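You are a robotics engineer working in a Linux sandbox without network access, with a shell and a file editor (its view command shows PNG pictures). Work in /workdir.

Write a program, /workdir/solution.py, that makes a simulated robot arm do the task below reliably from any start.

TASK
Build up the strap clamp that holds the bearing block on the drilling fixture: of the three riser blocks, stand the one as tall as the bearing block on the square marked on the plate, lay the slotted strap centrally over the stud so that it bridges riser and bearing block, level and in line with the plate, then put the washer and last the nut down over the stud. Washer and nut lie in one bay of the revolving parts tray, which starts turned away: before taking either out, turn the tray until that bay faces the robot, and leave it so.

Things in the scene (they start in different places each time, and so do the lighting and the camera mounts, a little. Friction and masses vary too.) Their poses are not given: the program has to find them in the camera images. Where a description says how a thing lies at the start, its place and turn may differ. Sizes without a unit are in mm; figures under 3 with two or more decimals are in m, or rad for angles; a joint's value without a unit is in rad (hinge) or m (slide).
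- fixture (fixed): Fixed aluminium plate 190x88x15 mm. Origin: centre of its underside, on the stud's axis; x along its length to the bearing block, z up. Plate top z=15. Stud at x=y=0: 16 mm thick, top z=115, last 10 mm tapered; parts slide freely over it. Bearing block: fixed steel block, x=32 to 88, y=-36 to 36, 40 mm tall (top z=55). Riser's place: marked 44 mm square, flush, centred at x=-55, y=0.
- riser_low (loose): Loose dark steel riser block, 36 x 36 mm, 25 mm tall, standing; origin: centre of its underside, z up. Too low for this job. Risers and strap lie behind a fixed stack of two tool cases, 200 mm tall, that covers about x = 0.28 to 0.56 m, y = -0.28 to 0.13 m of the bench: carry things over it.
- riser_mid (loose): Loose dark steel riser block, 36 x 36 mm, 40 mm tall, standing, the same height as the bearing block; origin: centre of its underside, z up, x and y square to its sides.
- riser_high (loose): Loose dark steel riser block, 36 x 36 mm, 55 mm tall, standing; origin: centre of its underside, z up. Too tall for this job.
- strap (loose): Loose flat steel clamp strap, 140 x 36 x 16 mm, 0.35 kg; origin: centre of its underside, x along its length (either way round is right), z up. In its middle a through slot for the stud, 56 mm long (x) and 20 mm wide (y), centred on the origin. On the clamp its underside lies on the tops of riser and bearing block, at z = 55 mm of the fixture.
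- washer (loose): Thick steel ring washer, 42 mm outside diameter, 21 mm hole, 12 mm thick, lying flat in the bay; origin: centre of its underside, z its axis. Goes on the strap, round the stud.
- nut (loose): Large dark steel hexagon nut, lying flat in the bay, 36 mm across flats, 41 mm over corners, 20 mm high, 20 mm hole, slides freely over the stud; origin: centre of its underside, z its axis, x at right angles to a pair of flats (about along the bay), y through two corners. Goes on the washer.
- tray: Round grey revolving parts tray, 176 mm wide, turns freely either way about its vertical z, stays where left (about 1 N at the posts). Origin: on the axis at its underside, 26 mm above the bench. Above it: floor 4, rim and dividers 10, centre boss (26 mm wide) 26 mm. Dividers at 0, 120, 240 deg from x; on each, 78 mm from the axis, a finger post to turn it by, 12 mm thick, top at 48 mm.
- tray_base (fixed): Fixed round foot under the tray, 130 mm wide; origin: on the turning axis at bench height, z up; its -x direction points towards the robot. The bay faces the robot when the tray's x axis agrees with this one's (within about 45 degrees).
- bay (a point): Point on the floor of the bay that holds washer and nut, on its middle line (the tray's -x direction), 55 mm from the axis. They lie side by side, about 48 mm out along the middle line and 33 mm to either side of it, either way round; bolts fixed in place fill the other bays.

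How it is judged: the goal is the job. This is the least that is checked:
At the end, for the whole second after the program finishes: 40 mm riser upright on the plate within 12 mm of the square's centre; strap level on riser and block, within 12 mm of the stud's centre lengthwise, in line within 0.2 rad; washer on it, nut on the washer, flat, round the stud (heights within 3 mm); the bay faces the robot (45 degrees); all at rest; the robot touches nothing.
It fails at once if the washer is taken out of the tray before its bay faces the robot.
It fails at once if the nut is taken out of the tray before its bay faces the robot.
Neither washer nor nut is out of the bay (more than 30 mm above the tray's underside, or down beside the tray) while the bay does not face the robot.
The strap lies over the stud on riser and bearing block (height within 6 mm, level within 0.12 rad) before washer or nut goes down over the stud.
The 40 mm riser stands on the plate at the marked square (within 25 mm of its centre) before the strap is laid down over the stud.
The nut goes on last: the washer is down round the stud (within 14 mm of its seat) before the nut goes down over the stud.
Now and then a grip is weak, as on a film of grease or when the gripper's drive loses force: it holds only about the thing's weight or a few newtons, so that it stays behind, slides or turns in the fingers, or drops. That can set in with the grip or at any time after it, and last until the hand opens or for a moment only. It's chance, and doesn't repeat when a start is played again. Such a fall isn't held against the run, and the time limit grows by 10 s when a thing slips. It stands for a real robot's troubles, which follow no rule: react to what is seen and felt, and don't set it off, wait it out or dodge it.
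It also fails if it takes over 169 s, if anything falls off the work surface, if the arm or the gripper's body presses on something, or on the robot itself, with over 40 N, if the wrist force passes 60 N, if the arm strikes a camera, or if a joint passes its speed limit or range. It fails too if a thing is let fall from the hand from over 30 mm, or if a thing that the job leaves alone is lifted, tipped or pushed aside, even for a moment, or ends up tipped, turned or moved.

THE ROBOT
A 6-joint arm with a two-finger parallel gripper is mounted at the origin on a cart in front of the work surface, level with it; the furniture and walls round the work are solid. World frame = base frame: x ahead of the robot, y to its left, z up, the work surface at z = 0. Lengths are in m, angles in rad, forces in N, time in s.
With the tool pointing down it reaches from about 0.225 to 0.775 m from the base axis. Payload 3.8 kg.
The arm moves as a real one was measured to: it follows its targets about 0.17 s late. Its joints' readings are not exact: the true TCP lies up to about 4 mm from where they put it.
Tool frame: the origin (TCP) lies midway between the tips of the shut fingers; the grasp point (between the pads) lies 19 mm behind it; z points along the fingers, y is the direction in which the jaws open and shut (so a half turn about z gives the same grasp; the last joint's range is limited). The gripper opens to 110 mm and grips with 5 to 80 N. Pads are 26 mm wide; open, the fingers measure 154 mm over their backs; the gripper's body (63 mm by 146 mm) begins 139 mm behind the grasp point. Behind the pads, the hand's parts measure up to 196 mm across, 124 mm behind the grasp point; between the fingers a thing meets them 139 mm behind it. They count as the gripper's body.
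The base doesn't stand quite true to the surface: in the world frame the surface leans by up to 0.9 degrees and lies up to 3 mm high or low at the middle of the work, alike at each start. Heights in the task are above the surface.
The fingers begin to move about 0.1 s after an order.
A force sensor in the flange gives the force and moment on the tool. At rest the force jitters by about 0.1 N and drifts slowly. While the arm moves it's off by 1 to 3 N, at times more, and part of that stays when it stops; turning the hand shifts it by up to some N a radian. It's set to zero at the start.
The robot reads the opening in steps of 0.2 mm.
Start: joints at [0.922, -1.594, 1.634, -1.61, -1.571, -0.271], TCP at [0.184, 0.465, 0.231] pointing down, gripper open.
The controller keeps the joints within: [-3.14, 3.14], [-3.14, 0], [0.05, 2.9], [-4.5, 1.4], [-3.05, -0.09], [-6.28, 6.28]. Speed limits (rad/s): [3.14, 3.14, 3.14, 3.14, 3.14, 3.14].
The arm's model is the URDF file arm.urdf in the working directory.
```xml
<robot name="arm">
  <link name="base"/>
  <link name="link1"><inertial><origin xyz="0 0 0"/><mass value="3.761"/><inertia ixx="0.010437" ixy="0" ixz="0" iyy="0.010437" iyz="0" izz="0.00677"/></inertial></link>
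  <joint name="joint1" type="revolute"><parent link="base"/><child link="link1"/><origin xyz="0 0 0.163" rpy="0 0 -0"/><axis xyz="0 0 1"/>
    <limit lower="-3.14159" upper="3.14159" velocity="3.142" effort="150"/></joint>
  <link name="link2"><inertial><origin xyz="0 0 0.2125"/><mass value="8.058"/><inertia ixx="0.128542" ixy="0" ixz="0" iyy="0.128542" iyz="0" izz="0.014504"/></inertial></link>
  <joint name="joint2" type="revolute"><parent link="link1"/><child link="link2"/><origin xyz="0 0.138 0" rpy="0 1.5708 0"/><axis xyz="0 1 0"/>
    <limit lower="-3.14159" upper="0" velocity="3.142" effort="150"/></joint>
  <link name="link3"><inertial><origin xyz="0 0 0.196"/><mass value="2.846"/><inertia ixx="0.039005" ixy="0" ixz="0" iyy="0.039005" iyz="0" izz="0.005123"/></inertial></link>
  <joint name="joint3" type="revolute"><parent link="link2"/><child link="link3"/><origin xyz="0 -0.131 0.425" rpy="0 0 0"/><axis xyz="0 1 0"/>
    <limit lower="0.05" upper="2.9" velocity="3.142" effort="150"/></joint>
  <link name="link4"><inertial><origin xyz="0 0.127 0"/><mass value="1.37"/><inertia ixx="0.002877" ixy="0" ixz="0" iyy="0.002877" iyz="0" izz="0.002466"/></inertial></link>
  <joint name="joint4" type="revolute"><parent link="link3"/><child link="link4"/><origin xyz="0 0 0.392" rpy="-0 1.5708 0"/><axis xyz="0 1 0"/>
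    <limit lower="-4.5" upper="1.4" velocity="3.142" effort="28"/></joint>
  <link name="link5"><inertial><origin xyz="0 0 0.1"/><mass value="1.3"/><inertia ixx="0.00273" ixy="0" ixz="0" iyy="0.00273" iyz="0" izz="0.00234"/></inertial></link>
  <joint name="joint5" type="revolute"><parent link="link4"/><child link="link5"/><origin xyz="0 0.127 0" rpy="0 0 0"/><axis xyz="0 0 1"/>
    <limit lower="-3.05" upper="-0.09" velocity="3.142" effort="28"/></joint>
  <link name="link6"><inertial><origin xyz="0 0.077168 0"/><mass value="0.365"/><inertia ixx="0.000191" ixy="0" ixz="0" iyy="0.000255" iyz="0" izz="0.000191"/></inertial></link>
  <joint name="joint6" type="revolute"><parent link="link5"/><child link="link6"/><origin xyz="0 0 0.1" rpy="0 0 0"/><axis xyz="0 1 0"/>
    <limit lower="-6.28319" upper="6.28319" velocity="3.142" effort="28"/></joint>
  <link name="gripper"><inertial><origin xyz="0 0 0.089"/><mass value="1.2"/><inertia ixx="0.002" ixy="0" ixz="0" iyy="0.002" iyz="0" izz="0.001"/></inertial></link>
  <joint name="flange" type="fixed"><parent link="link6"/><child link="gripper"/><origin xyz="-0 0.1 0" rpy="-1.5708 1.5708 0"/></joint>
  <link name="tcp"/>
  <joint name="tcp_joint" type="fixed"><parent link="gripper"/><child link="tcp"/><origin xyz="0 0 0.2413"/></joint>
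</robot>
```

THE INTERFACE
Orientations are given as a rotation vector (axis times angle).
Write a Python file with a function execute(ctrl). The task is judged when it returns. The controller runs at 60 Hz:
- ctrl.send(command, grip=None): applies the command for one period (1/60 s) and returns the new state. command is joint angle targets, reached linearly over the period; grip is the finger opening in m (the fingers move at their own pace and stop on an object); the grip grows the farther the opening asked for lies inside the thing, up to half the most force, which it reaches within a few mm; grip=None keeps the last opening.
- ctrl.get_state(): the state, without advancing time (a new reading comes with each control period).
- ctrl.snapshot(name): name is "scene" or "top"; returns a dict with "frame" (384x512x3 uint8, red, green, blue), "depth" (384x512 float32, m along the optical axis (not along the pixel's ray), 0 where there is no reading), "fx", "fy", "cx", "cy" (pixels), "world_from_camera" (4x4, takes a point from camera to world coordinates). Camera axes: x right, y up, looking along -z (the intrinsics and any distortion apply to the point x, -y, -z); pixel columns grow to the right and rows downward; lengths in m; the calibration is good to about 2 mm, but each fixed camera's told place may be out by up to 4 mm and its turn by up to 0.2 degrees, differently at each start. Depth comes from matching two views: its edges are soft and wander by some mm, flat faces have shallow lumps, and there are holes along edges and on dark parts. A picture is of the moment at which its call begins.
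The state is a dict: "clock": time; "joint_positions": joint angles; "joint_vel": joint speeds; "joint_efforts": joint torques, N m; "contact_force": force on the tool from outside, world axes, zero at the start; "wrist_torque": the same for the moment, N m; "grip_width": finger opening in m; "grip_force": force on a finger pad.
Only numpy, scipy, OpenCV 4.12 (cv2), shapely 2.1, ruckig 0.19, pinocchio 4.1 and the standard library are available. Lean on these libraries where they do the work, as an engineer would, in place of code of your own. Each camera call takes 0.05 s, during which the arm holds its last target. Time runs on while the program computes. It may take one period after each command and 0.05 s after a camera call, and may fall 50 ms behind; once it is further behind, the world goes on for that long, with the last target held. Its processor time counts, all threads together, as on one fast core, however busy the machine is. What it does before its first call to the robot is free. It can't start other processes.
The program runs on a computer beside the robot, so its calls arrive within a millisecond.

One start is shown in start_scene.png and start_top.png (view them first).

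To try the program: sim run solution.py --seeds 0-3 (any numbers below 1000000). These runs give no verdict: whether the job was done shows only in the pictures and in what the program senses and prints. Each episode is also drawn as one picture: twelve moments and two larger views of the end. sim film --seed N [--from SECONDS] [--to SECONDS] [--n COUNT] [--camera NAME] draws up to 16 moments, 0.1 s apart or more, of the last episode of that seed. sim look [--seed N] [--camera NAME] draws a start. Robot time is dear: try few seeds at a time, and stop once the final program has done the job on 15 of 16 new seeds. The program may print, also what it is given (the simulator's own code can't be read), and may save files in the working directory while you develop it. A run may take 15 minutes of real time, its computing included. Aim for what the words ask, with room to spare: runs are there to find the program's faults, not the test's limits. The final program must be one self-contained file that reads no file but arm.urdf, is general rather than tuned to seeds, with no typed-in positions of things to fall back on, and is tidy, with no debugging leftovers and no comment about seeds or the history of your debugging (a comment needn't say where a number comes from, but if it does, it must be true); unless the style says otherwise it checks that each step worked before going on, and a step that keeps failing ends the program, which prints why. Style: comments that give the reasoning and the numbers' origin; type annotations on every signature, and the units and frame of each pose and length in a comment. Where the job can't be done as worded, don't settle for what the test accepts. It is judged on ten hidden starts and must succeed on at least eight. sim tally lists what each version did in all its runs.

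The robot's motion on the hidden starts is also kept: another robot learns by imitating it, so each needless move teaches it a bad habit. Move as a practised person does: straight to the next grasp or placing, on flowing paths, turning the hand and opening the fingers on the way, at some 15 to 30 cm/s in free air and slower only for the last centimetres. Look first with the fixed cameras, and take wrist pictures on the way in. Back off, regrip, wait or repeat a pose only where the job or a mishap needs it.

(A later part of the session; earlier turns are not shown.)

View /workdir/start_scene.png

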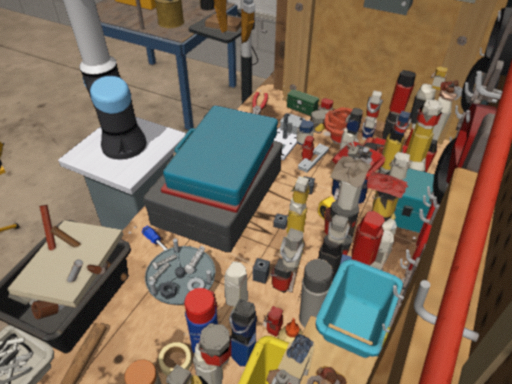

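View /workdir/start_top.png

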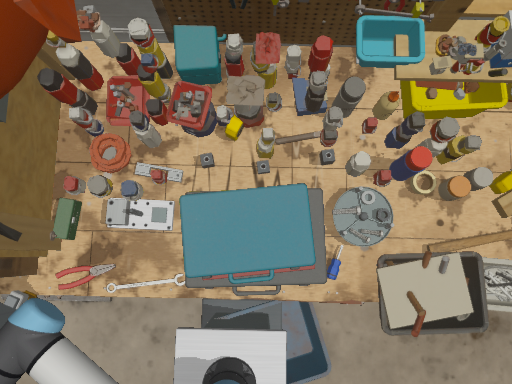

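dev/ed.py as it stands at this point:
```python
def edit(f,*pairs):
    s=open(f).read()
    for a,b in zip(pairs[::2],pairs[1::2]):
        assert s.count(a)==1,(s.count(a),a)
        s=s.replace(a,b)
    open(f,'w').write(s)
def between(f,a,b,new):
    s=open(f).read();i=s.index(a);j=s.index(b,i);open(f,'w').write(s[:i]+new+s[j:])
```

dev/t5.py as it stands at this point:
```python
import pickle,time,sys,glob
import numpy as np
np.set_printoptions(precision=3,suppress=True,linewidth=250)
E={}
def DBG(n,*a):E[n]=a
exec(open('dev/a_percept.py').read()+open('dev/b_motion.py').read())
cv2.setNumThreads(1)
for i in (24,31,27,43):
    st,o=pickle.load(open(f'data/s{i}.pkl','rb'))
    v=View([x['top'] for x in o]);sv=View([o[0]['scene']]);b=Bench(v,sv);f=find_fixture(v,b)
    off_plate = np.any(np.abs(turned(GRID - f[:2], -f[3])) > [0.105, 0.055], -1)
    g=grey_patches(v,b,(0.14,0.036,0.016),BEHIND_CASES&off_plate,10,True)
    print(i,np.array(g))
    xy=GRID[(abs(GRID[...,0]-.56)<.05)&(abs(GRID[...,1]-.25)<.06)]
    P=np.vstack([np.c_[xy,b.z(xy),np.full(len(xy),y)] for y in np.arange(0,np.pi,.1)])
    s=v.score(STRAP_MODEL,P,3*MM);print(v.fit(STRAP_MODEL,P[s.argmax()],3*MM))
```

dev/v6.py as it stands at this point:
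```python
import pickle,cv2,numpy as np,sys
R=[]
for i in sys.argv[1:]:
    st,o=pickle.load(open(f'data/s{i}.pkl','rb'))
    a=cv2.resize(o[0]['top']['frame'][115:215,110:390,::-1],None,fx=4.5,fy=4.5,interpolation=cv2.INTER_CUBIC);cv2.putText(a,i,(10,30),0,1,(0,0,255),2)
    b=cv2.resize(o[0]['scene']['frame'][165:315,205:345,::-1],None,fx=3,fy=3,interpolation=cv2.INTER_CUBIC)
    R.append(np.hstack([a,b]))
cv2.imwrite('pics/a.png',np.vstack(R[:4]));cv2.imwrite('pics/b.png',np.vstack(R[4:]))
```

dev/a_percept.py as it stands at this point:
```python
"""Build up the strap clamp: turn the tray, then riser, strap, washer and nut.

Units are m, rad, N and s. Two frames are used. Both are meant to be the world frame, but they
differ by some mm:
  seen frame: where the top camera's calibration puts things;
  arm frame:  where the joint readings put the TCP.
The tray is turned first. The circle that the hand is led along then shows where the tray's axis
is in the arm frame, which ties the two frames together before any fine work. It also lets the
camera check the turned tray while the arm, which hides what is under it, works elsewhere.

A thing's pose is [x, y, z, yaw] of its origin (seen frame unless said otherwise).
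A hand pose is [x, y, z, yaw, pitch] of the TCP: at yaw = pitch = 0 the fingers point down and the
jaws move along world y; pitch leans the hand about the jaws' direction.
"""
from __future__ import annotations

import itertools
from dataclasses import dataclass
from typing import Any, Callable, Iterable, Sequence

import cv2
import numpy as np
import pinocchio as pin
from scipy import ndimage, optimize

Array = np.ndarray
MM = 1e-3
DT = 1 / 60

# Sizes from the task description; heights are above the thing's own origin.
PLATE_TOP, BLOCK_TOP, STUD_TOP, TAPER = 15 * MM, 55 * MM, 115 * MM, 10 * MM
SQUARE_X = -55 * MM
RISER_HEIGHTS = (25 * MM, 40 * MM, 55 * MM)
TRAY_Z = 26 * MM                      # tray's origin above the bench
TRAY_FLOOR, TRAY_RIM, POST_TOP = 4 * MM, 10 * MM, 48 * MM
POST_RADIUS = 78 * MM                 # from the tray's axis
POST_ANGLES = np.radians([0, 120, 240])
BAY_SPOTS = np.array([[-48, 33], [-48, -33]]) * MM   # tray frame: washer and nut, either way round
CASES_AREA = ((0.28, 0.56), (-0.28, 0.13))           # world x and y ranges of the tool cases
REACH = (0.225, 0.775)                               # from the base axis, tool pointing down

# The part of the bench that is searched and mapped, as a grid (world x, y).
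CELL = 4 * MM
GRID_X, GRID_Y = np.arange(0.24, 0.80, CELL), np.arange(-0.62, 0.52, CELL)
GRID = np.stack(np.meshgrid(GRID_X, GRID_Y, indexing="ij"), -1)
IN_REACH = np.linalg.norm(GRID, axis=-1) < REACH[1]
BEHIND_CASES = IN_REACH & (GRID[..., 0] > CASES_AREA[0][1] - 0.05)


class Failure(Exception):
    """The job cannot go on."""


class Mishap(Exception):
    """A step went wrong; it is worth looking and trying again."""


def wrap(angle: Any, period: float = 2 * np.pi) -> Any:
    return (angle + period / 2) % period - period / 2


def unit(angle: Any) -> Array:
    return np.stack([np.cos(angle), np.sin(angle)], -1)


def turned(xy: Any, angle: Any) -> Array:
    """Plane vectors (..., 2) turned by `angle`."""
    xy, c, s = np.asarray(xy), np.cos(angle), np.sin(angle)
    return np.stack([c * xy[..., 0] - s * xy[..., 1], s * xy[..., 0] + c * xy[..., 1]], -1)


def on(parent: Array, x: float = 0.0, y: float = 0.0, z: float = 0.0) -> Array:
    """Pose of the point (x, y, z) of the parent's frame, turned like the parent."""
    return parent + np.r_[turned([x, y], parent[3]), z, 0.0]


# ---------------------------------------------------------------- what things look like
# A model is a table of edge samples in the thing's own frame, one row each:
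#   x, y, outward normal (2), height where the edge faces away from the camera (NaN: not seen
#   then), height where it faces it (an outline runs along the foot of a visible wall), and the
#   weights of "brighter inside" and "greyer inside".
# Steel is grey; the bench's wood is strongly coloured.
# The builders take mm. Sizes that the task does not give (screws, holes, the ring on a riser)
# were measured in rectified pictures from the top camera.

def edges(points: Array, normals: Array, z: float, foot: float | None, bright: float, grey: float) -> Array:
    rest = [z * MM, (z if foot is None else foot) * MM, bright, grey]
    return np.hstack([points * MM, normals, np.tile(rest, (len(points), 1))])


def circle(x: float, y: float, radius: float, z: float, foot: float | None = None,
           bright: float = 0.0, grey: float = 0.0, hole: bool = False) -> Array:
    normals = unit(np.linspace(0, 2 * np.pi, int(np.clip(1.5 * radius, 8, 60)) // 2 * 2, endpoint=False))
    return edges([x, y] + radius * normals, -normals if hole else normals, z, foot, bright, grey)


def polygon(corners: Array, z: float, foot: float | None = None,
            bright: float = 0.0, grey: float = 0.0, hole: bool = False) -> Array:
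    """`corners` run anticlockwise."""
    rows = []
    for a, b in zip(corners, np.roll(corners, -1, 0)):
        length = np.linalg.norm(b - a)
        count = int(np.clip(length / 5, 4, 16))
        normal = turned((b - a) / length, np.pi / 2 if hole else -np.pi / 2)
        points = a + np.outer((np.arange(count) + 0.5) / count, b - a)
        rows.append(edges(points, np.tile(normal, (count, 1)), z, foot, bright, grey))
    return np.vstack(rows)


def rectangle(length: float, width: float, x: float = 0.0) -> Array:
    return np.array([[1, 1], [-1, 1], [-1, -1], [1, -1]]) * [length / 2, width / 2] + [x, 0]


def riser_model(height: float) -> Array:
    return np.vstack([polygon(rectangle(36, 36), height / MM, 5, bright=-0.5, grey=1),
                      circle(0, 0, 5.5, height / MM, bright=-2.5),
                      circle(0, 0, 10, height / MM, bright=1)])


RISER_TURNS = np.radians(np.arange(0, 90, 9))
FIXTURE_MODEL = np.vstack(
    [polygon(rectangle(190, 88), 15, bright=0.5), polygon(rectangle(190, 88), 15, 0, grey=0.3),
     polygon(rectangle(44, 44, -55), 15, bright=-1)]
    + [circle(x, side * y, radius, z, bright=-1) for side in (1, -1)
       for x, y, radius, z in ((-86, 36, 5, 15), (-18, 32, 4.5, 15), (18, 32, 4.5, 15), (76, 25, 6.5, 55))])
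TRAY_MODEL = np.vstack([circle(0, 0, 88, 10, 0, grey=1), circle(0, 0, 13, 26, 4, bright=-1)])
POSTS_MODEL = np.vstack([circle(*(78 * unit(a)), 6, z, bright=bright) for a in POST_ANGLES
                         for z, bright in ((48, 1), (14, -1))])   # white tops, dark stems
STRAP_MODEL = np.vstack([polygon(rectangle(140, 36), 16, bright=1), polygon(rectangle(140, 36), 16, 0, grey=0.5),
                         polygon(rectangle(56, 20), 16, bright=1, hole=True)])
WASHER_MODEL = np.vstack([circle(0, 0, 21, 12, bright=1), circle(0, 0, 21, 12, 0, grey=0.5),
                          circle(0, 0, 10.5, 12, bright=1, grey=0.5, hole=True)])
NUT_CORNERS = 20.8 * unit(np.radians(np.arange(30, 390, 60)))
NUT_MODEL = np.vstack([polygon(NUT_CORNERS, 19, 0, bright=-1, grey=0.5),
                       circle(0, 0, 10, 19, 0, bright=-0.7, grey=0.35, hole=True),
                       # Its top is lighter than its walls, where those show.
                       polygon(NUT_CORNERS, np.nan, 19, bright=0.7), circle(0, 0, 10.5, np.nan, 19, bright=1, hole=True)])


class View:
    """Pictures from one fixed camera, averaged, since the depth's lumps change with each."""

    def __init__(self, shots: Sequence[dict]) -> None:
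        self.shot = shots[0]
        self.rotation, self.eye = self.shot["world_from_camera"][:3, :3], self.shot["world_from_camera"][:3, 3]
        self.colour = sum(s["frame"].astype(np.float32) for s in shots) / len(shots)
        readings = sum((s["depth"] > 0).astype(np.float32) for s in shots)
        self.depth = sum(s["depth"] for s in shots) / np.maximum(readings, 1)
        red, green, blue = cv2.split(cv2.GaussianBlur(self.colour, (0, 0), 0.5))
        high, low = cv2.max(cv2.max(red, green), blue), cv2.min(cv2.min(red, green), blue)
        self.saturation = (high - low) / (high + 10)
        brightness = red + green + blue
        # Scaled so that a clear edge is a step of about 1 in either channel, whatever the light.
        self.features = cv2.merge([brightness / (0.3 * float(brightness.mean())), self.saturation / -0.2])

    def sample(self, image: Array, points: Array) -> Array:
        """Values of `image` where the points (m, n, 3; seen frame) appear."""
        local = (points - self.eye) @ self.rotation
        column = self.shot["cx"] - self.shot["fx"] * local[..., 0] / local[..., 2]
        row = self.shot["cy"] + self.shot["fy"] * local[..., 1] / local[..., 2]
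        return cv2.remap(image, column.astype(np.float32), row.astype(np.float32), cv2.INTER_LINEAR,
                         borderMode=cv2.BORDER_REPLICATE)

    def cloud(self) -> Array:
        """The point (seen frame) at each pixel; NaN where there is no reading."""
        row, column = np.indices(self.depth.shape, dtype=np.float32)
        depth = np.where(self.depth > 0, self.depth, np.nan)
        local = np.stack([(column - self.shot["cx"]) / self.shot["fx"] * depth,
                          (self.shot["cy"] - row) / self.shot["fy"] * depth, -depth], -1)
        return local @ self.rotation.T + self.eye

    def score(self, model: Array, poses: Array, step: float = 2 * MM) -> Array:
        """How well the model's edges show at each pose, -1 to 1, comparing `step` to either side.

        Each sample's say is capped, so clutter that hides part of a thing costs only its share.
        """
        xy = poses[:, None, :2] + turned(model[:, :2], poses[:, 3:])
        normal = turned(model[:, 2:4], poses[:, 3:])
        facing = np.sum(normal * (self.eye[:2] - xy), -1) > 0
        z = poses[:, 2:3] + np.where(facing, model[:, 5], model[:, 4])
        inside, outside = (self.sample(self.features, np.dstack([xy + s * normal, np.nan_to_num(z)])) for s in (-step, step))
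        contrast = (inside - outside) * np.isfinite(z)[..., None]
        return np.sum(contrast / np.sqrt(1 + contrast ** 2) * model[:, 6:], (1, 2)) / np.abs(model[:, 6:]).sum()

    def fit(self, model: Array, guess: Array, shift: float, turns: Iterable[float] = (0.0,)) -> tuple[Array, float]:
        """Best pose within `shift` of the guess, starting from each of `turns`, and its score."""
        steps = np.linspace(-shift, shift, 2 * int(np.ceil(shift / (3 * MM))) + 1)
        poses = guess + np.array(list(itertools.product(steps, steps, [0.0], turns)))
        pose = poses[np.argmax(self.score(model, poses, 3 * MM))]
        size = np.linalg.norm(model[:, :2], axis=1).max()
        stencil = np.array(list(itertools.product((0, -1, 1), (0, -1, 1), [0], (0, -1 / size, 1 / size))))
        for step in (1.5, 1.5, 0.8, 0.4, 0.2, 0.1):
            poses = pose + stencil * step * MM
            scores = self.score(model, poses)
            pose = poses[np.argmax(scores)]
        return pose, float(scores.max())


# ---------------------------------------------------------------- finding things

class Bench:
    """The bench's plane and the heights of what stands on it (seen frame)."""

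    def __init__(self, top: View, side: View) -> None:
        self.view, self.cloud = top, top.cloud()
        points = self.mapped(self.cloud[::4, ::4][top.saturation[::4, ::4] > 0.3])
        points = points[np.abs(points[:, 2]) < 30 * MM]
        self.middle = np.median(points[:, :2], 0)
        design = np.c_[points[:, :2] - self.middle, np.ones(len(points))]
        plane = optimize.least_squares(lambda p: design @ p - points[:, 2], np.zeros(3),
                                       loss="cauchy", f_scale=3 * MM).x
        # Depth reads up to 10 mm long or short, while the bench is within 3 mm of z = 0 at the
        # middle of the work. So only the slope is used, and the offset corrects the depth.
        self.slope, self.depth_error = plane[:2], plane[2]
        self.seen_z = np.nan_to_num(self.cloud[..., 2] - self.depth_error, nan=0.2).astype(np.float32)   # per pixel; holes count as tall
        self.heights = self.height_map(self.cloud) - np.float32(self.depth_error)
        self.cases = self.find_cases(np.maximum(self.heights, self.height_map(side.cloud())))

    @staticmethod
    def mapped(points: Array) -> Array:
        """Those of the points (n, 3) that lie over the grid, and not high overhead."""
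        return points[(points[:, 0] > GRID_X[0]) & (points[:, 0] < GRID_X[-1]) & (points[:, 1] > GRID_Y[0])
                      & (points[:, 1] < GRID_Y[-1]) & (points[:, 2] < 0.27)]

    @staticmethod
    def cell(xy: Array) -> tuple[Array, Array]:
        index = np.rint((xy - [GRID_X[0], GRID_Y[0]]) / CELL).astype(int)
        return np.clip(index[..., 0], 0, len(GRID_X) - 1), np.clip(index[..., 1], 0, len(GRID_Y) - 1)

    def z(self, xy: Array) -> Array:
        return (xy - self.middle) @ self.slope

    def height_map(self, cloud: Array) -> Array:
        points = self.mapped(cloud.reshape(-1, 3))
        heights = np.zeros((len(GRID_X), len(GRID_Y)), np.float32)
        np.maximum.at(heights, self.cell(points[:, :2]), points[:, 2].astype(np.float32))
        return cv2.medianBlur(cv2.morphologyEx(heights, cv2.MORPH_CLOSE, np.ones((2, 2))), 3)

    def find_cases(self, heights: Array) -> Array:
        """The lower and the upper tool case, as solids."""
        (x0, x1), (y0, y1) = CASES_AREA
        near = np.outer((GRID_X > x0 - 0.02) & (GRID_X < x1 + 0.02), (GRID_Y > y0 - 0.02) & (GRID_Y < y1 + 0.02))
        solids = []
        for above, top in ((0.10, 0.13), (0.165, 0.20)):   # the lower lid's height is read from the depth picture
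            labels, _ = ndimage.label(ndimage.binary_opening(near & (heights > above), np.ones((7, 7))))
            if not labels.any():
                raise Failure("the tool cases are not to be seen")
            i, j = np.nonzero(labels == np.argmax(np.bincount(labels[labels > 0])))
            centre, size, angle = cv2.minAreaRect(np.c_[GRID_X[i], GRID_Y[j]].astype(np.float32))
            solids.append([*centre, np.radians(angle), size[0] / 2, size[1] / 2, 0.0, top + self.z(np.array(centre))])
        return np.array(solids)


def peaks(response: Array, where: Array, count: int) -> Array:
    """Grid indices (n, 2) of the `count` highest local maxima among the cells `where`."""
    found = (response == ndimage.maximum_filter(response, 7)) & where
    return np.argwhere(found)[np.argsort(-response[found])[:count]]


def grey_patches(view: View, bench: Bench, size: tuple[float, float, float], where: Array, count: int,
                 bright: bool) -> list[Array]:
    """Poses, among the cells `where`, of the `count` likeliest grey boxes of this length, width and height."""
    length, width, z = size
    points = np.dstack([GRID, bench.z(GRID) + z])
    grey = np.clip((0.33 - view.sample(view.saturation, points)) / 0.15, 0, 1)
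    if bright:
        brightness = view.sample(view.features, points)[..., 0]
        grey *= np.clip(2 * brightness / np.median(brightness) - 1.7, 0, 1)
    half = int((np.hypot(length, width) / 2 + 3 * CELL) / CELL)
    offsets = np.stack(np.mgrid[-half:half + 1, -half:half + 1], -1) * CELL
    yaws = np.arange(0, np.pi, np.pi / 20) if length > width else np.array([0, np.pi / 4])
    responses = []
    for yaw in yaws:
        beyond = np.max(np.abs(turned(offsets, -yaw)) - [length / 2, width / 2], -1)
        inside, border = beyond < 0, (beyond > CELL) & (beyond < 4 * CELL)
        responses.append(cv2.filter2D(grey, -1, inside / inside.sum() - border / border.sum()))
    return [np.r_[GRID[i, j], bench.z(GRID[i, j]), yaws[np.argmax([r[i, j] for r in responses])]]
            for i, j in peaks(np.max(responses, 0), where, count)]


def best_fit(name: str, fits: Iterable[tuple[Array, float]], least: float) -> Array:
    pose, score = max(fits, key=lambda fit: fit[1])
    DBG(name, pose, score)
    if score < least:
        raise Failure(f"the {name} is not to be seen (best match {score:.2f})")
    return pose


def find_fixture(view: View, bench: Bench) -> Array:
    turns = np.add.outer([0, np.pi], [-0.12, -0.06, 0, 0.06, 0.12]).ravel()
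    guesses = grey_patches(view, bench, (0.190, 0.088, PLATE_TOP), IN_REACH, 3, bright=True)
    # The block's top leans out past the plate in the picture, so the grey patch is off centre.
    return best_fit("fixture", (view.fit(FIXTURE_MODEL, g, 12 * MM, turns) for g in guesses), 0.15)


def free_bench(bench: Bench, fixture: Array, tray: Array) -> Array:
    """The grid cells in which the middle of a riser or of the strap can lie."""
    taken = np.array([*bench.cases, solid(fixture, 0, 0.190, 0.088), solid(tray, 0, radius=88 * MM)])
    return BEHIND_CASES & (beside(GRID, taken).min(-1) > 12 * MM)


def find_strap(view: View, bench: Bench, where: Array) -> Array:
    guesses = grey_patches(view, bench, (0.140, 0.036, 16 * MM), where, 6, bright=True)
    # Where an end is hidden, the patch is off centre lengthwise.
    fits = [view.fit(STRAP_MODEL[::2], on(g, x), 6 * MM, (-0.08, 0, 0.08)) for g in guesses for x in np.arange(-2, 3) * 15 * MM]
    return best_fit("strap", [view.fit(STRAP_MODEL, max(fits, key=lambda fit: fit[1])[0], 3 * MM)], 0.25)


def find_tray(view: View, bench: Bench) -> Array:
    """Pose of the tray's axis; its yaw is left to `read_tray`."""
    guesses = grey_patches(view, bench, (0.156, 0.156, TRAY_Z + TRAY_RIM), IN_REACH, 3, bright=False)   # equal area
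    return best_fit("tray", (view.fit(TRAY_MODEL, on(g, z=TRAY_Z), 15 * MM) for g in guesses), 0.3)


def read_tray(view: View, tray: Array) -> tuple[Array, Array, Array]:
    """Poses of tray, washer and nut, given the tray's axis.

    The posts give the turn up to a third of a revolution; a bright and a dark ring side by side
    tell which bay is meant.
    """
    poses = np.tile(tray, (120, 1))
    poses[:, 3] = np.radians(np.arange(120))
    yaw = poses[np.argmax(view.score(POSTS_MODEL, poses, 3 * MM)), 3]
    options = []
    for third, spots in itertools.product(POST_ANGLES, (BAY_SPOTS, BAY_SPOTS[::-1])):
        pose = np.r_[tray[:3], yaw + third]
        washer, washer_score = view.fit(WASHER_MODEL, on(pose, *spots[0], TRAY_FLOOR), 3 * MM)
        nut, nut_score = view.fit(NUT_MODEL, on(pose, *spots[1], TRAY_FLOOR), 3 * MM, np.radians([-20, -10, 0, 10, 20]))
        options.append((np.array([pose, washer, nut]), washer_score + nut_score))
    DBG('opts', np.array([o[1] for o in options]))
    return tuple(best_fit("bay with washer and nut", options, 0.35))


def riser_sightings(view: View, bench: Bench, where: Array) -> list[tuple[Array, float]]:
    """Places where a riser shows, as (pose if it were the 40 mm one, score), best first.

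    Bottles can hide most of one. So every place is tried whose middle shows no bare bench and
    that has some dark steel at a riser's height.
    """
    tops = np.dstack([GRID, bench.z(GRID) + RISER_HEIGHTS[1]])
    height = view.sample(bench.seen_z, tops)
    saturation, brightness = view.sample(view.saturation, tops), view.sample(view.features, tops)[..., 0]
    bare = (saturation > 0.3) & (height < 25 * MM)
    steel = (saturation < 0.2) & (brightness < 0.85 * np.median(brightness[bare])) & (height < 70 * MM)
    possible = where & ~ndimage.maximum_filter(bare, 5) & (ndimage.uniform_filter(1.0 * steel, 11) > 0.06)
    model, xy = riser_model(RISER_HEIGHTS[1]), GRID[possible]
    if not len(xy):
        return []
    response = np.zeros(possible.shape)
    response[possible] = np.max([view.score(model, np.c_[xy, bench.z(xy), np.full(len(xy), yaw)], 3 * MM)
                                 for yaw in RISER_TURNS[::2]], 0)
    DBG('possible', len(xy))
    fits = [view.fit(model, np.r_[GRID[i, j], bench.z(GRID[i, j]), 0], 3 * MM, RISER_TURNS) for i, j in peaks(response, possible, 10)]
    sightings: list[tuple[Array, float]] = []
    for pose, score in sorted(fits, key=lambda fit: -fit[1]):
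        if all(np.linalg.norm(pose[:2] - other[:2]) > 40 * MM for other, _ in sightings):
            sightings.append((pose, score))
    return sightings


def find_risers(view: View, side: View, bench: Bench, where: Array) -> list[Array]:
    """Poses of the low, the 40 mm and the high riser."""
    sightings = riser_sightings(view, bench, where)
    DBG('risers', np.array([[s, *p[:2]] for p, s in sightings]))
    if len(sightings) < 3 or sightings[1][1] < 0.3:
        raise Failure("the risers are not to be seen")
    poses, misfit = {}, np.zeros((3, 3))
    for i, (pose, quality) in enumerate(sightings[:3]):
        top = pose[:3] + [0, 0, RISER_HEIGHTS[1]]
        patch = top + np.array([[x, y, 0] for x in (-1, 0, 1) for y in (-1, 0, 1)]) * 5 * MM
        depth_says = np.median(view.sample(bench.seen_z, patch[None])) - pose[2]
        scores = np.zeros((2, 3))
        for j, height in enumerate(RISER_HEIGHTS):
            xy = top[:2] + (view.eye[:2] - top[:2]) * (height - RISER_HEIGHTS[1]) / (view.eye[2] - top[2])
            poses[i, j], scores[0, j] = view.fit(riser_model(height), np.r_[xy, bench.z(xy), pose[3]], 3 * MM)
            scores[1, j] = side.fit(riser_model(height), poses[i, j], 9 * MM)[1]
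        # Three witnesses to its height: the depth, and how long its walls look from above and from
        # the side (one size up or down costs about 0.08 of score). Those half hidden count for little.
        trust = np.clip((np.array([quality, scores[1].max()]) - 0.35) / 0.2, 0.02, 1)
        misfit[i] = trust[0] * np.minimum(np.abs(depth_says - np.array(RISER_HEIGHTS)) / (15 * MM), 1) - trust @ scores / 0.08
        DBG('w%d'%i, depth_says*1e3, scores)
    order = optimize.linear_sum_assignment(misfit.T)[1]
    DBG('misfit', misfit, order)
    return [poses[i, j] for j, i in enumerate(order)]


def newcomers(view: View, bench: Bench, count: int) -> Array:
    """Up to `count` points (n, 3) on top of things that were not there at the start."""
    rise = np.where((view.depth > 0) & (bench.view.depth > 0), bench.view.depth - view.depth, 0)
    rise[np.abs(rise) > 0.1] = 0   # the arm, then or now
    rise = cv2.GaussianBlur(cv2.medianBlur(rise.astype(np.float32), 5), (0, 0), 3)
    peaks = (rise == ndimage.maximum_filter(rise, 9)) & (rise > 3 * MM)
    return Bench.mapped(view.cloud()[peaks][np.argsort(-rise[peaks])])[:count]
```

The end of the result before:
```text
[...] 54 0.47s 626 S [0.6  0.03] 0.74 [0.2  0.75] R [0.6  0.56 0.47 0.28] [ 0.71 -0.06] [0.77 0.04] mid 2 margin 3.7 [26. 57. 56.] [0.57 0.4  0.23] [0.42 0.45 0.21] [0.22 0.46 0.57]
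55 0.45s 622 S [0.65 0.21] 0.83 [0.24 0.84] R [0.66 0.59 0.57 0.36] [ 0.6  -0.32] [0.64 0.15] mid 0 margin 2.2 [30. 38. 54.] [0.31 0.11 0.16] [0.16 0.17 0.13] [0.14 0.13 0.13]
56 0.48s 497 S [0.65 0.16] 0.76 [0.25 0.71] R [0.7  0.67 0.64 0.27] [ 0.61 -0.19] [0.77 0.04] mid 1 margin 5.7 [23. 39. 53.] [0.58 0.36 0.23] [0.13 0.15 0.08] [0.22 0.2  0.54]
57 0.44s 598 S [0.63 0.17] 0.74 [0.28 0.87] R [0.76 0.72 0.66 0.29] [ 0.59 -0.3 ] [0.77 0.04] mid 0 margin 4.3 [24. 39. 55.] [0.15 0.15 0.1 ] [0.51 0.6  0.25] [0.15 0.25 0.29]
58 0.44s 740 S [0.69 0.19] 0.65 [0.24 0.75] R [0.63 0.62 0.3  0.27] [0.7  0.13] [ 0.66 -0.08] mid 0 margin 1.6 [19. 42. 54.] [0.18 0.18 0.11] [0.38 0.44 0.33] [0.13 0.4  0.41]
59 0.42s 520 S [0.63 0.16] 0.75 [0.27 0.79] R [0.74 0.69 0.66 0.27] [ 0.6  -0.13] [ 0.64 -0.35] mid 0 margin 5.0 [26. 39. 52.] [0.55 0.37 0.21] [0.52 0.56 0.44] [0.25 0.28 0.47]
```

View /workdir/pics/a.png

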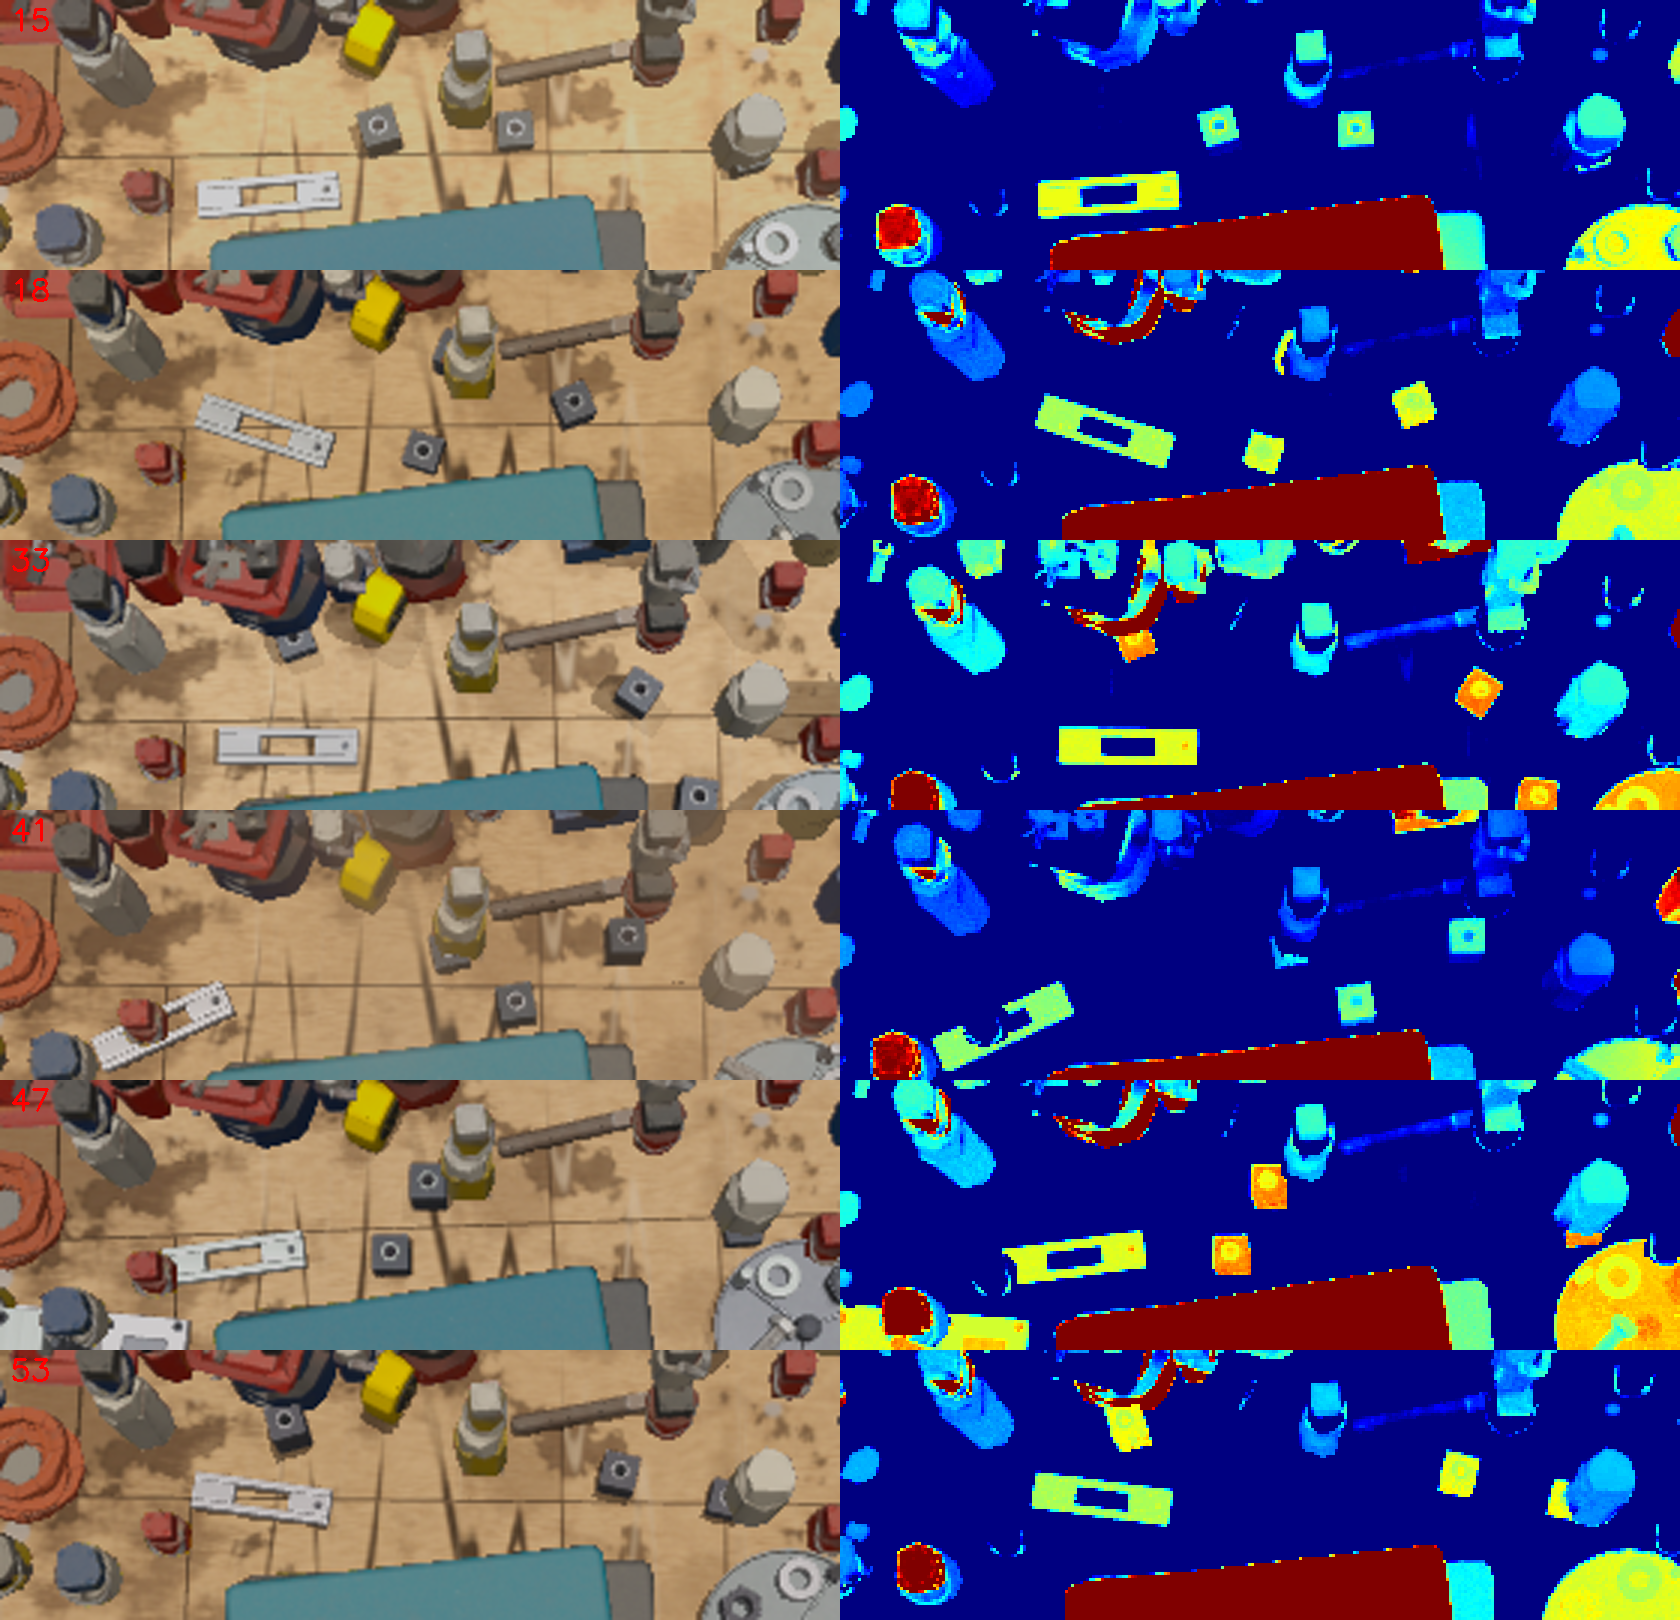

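```bash
cd /workdir; cat > dev/t5.py <<'E'
import pickle,time,sys,glob
import numpy as np
np.set_printoptions(precision=3,suppress=True,linewidth=250)
E={}
def DBG(n,*a):E[n]=a
exec(open('dev/a_percept.py').read()+open('dev/b_motion.py').read())
cv2.setNumThreads(1)
def hue(colour): return (colour[...,1:]+3)/(colour[...,:1]+3)
def hidden_riser(view,bench,where,others):
    def colour_at(points): return np.median(view.sample(view.colour,points[None])[0],0)
    square=np.array([[x,y] for x in np.linspace(-16,16,7) for y in np.linspace(-16,16,7)])*MM
    steel=colour_at(np.vstack([np.c_[p[:2]+0.7*square,np.full(len(square),p[2]+.04)] for p in others]))
    wood=colour_at(np.c_[GRID[where],bench.z(GRID[where])][::3])
    h=hue(view.colour)
    alike=(np.abs(h-hue(steel))<[0.05,0.09]).all(-1)&(view.colour.sum(-1)<1.3*steel.sum())
    bare=(np.abs(h-hue(wood))<[0.06,0.1]).all(-1)&(bench.seen_z<0.03)
    ev=(1.0*alike-2*bare).astype(np.float32)
    near=view.sample(cv2.blur(alike.astype(np.float32),(9,9)),np.dstack([GRID,bench.z(GRID)+.025]))>0.02
    for p in others: near&=np.linalg.norm(GRID-p[:2],axis=-1)>0.055
    xy=GRID[where&near]
    poses=np.vstack([np.c_[xy,bench.z(xy),np.full(len(xy),y)] for y in RISER_TURNS])
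    pts=poses[:,None,:2]+turned(square,poses[:,3:])
    sc=np.mean([view.sample(ev,np.dstack([pts,np.broadcast_to(poses[:,2:3]+z,pts.shape[:2])])).mean(1) for z in (.005,.022,.04)],0)
    b=poses[sc.argmax()];far=np.linalg.norm(poses[:,:2]-b[:2],axis=1)>.04
    print(len(poses),b,sc.max(),poses[far][sc[far].argmax()],sc[far].max())
    return b,ev
R=[]
for i in (15,18,33,39,41,47,53,58,37,19):
    st,o=pickle.load(open(f'data/s{i}.pkl','rb'))
    v=View([x['top'] for x in o]);sv=View([o[0]['scene']]);b=Bench(v,sv);f=find_fixture(v,b);tr=find_tray(v,b);fr=free_bench(b,f,tr)
    s=riser_sightings(v,b,fr);t=time.process_time()
    print(i,end=' ');p,ev=hidden_riser(v,b,fr,[s[0][0],s[1][0]]);print('   ',time.process_time()-t,s[2])
    def px(P):
        l=(P-v.eye)@v.rotation;return np.c_[v.shot['cx']-v.shot['fx']*l[:,0]/l[:,2],v.shot['cy']+v.shot['fy']*l[:,1]/l[:,2]]
    c=px(p[None,:3])[0].astype(int);x0,y0=c[0]-22,c[1]-26
    a=cv2.resize(v.colour[y0:y0+44,x0:x0+44,::-1].astype(np.uint8),None,fx=7,fy=7,interpolation=cv2.INTER_CUBIC)
    e=cv2.cvtColor(cv2.resize(((ev[y0:y0+44,x0:x0+44]+2)*80).astype(np.uint8),None,fx=7,fy=7,interpolation=0),cv2.COLOR_GRAY2BGR)
    for z in (0,.04):
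        q=px(np.c_[p[:2]+turned(rectangle(36,36)*MM,p[3]),np.full(4,p[2]+z)])
        for im in (a,e):cv2.polylines(im,[((q-[x0,y0]+.5)*7).astype(np.int32)],True,(0,0,255),1)
    cv2.putText(a,str(i),(10,30),0,1,(0,0,255),2);R.append(np.vstack([a,e]))
cv2.imwrite('pics/a.png',np.vstack([np.hstack(R[:5]),np.hstack(R[5:])]))
st,o=pickle.load(open(f'data/s31.pkl','rb'))
v=View([x['top'] for x in o]);sv=View([o[0]['scene']]);b=Bench(v,sv);f=find_fixture(v,b);tr=find_tray(v,b);fr=free_bench(b,f,tr)
print(np.array(grey_patches(v,b,(0.14,0.036,0.016),fr,14,True)))
E
OMP_NUM_THREADS=1 python3 dev/t5.py
```

View /workdir/pics/a.png

```text
15 26870 [ 0.56   0.408 -0.002  0.628] 0.96107036 [ 0.656  0.384 -0.002  1.1  ] 0.65471536
    0.3260815520000001 (array([ 0.767,  0.043, -0.   ,  0.123]), 0.26021235806585635)
18 13790 [ 0.7   -0.068  0.     1.257] 0.18243118 [ 0.74  0.14 -0.    1.1 ] 0.09573635
    0.12878717600000011 (array([ 0.767,  0.044,  0.   , -0.139]), 0.27330889883313303)
33 11780 [ 0.712  0.096 -0.     0.314] 0.5101177 [ 0.74   0.132 -0.     0.942] 0.08150643
    0.124807785 (array([ 0.707,  0.094, -0.   ,  0.08 ]), 0.31414979605592397)
39 21250 [ 0.56   0.404 -0.004  0.471] 0.97809047 [ 0.656  0.376 -0.003  1.1  ] 0.6576517
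    0.16002233599999993 (array([ 0.768,  0.04 ,  0.001, -0.093]), 0.27968573123584256)
41 13240 [ 0.724  0.276 -0.001  0.785] 0.10198767 [ 0.736  0.132 -0.001  1.257] 0.09822757
    0.10035243799999982 (array([ 0.548,  0.286, -0.002,  1.481]), 0.23497796109816255)
47 9000 [ 0.62  -0.352  0.002  0.157] 0.18351404 [0.744 0.14  0.    1.257] 0.076650195
    0.07154616000000003 (array([0.77 , 0.046, 0.001, 0.128]), 0.2809014996654648)
53 11510 [ 0.628 -0.336  0.002  1.414] 0.2949883 [0.768 0.024 0.    0.314] 0.09722444
    0.08619800999999994 (array([ 0.628, -0.332,  0.002,  1.414]), 0.2889716804217498)
58 13870 [ 0.544  0.3   -0.002  0.314] 0.20478582 [ 0.66  -0.088  0.001  1.414] 0.20244074
    0.09728122500000014 (array([ 0.704,  0.13 , -0.   ,  1.502]), 0.30353750928464396)
37 9350 [ 0.68  -0.06   0.001  0.   ] 0.3449923 [ 0.724 -0.276  0.002  0.471] 0.16497262
    0.07323326399999974 (array([ 0.677, -0.058,  0.001,  1.519]), 0.36667530442661556)
19 8490 [ 0.656 -0.08   0.001  1.414] 0.38824007 [ 0.724 -0.272  0.002  1.414] 0.31577513
    0.06995626699999935 (array([ 0.655, -0.081,  0.001,  1.324]), 0.385906619853095)
[[ 0.66  -0.38   0.002  0.157]
 [ 0.664 -0.352  0.002  1.571]
 [ 0.664 -0.36   0.002  1.571]
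 [ 0.664 -0.356  0.002  1.571]
 [ 0.664 -0.344  0.002  1.571]
 [ 0.664 -0.34   0.002  1.571]
 [ 0.664 -0.348  0.002  1.571]
 [ 0.664 -0.364  0.002  1.571]
 [ 0.588  0.268 -0.001  1.728]
 [ 0.696 -0.072  0.001  2.67 ]
 [ 0.704 -0.076  0.001  2.67 ]
 [ 0.58   0.368 -0.001  1.728]
 [ 0.608  0.396 -0.001  2.827]
 [ 0.596  0.32  -0.001  1.414]]
```

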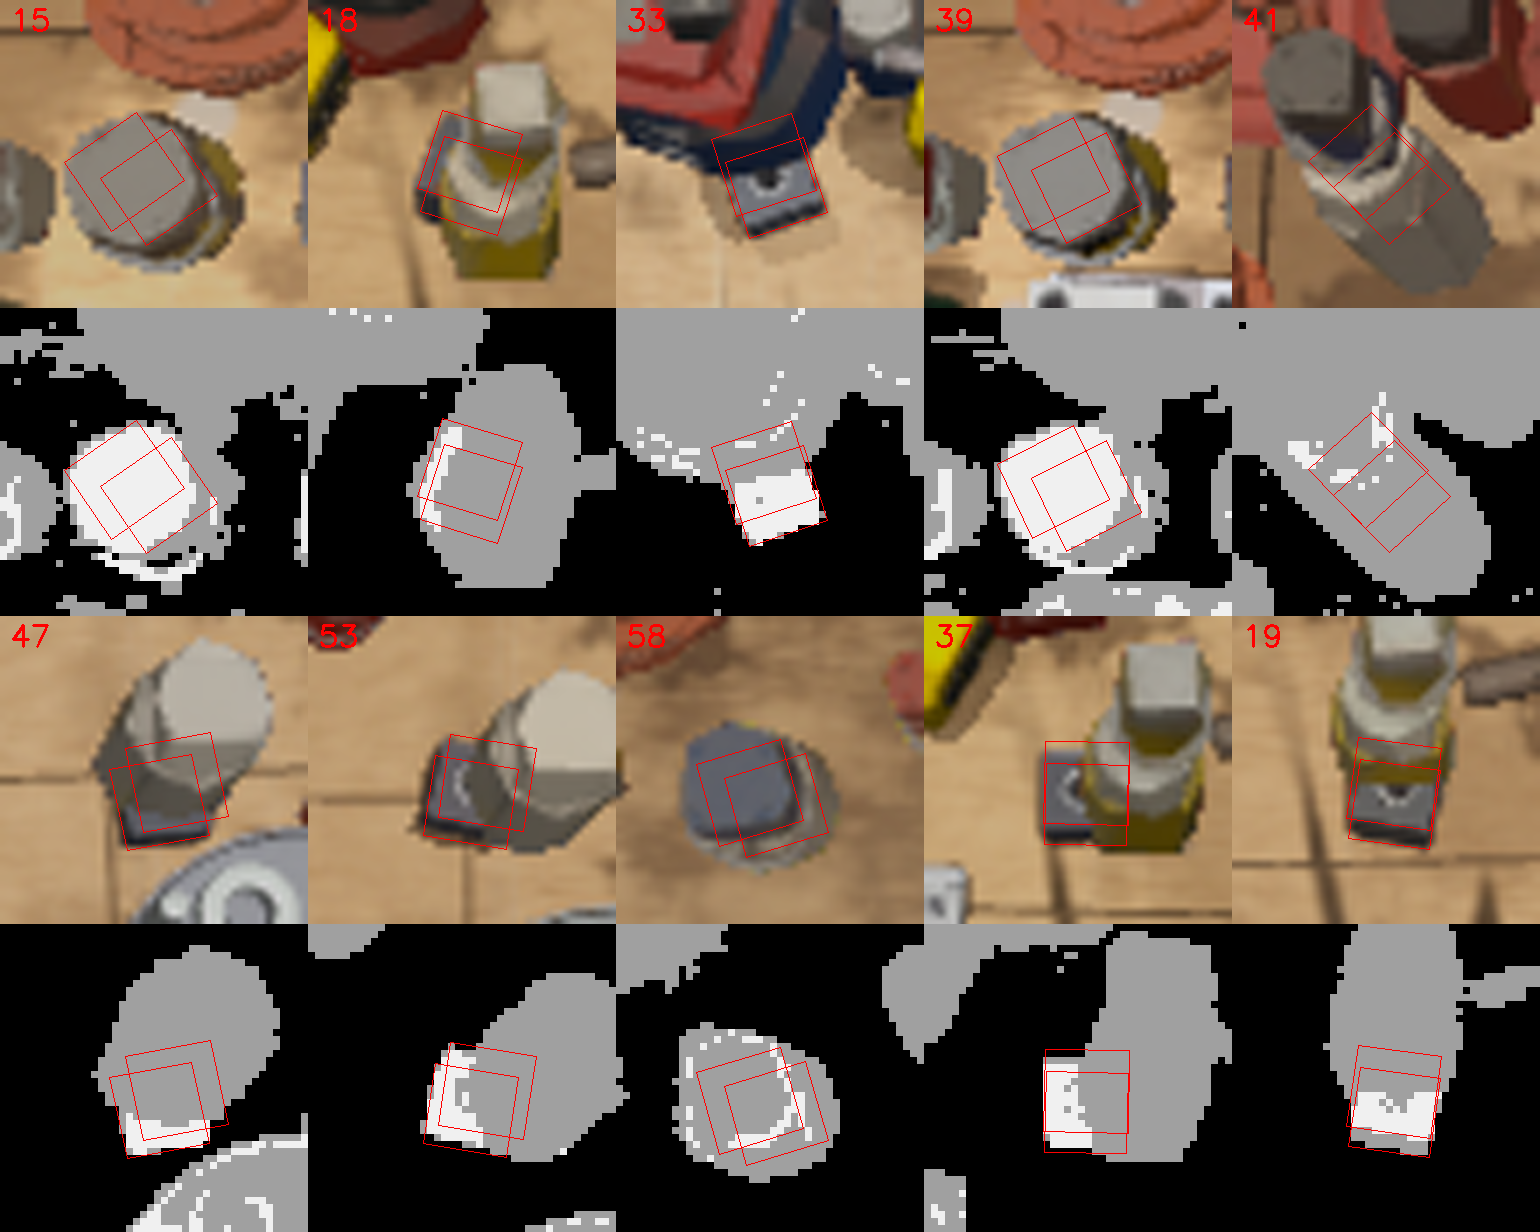

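```bash
cd /workdir; python3 - <<'E'
import sys;sys.path.insert(0,'dev')
from ed import *
edit('dev/t5.py','''    ev=(1.0''','''    alike&=(ndimage.minimum_filter(bench.seen_z,3)<0.06)&ndimage.maximum_filter(bare,9)
    where=where&(GRID[...,1]<CASES_AREA[1][1]+.05)
    ev=(1.0''')
edit('dev/a_percept.py','''    found = (response ==''','''    response = response + 1e-12 * np.arange(response.size).reshape(response.shape)   # one peak per plateau
    found = (response ==''')
E
OMP_NUM_THREADS=1 python3 dev/t5.py
```

View /workdir/pics/a.png

```text
15 9600 [ 0.644 -0.352  0.002  0.628] 0.041753028 [ 0.596 -0.428  0.002  0.   ] 0.034073394
    0.11510251699999996 (array([ 0.767,  0.043, -0.   ,  0.123]), 0.26021235806585635)
18 8390 [ 0.7   -0.068  0.     1.257] 0.123325884 [ 0.74  0.14 -0.    1.1 ] 0.053106397
    0.1049995720000001 (array([ 0.767,  0.044,  0.   , -0.139]), 0.27330889883313303)
33 7120 [ 0.712  0.096 -0.     0.314] 0.45712423 [ 0.6    0.148 -0.001  0.   ] 0.054016527
    0.07686646799999997 (array([ 0.707,  0.094, -0.   ,  0.08 ]), 0.31414979605592397)
39 3860 [ 0.708 -0.084  0.002  1.257] 0.04041773 [ 0.72  -0.284  0.003  0.942] -0.0055006384
    0.055603008999999926 (array([ 0.768,  0.04 ,  0.001, -0.093]), 0.27968573123584256)
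41 4270 [ 0.736  0.132 -0.001  1.257] 0.08159279 [ 0.66  -0.076  0.     0.   ] 0.06680485
    0.06467793700000035 (array([ 0.548,  0.286, -0.002,  1.481]), 0.23497796109816255)
47 6550 [ 0.62  -0.352  0.002  0.157] 0.18351404 [0.748 0.144 0.    0.942] 0.07049851
    0.08973253299999984 (array([0.77 , 0.046, 0.001, 0.128]), 0.2809014996654648)
53 7280 [ 0.628 -0.336  0.002  1.414] 0.28422618 [0.768 0.036 0.    1.257] 0.04472922
    0.08952442700000018 (array([ 0.628, -0.332,  0.002,  1.414]), 0.2889716804217498)
58 4800 [ 0.66  -0.088  0.001  1.414] 0.19054927 [ 0.728  0.132 -0.     0.471] 0.060507018
    0.06783756500000004 (array([ 0.704,  0.13 , -0.   ,  1.502]), 0.30353750928464396)
37 6300 [ 0.68  -0.06   0.001  0.   ] 0.29546 [ 0.744  0.14  -0.     1.1  ] 0.03831845
    0.08017355800000026 (array([ 0.677, -0.058,  0.001,  1.519]), 0.36667530442661556)
19 4520 [ 0.656 -0.08   0.001  1.414] 0.35373485 [ 0.724 -0.272  0.002  1.1  ] 0.072637655
    0.06726773100000027 (array([ 0.655, -0.081,  0.001,  1.324]), 0.385906619853095)
[[ 0.66  -0.38   0.002  0.157]
 [ 0.664 -0.34   0.002  1.571]
 [ 0.588  0.268 -0.001  1.728]
 [ 0.704 -0.076  0.001  2.67 ]
 [ 0.58   0.368 -0.001  1.728]
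 [ 0.608  0.396 -0.001  2.827]
 [ 0.596  0.32  -0.001  1.414]
 [ 0.752 -0.104  0.001  2.67 ]
 [ 0.56   0.416 -0.002  2.513]
 [ 0.628  0.348 -0.001  0.785]
 [ 0.716 -0.132  0.001  0.942]
 [ 0.736 -0.14   0.002  1.414]
 [ 0.692  0.34  -0.001  2.199]
 [ 0.548  0.384 -0.002  1.1  ]]
```

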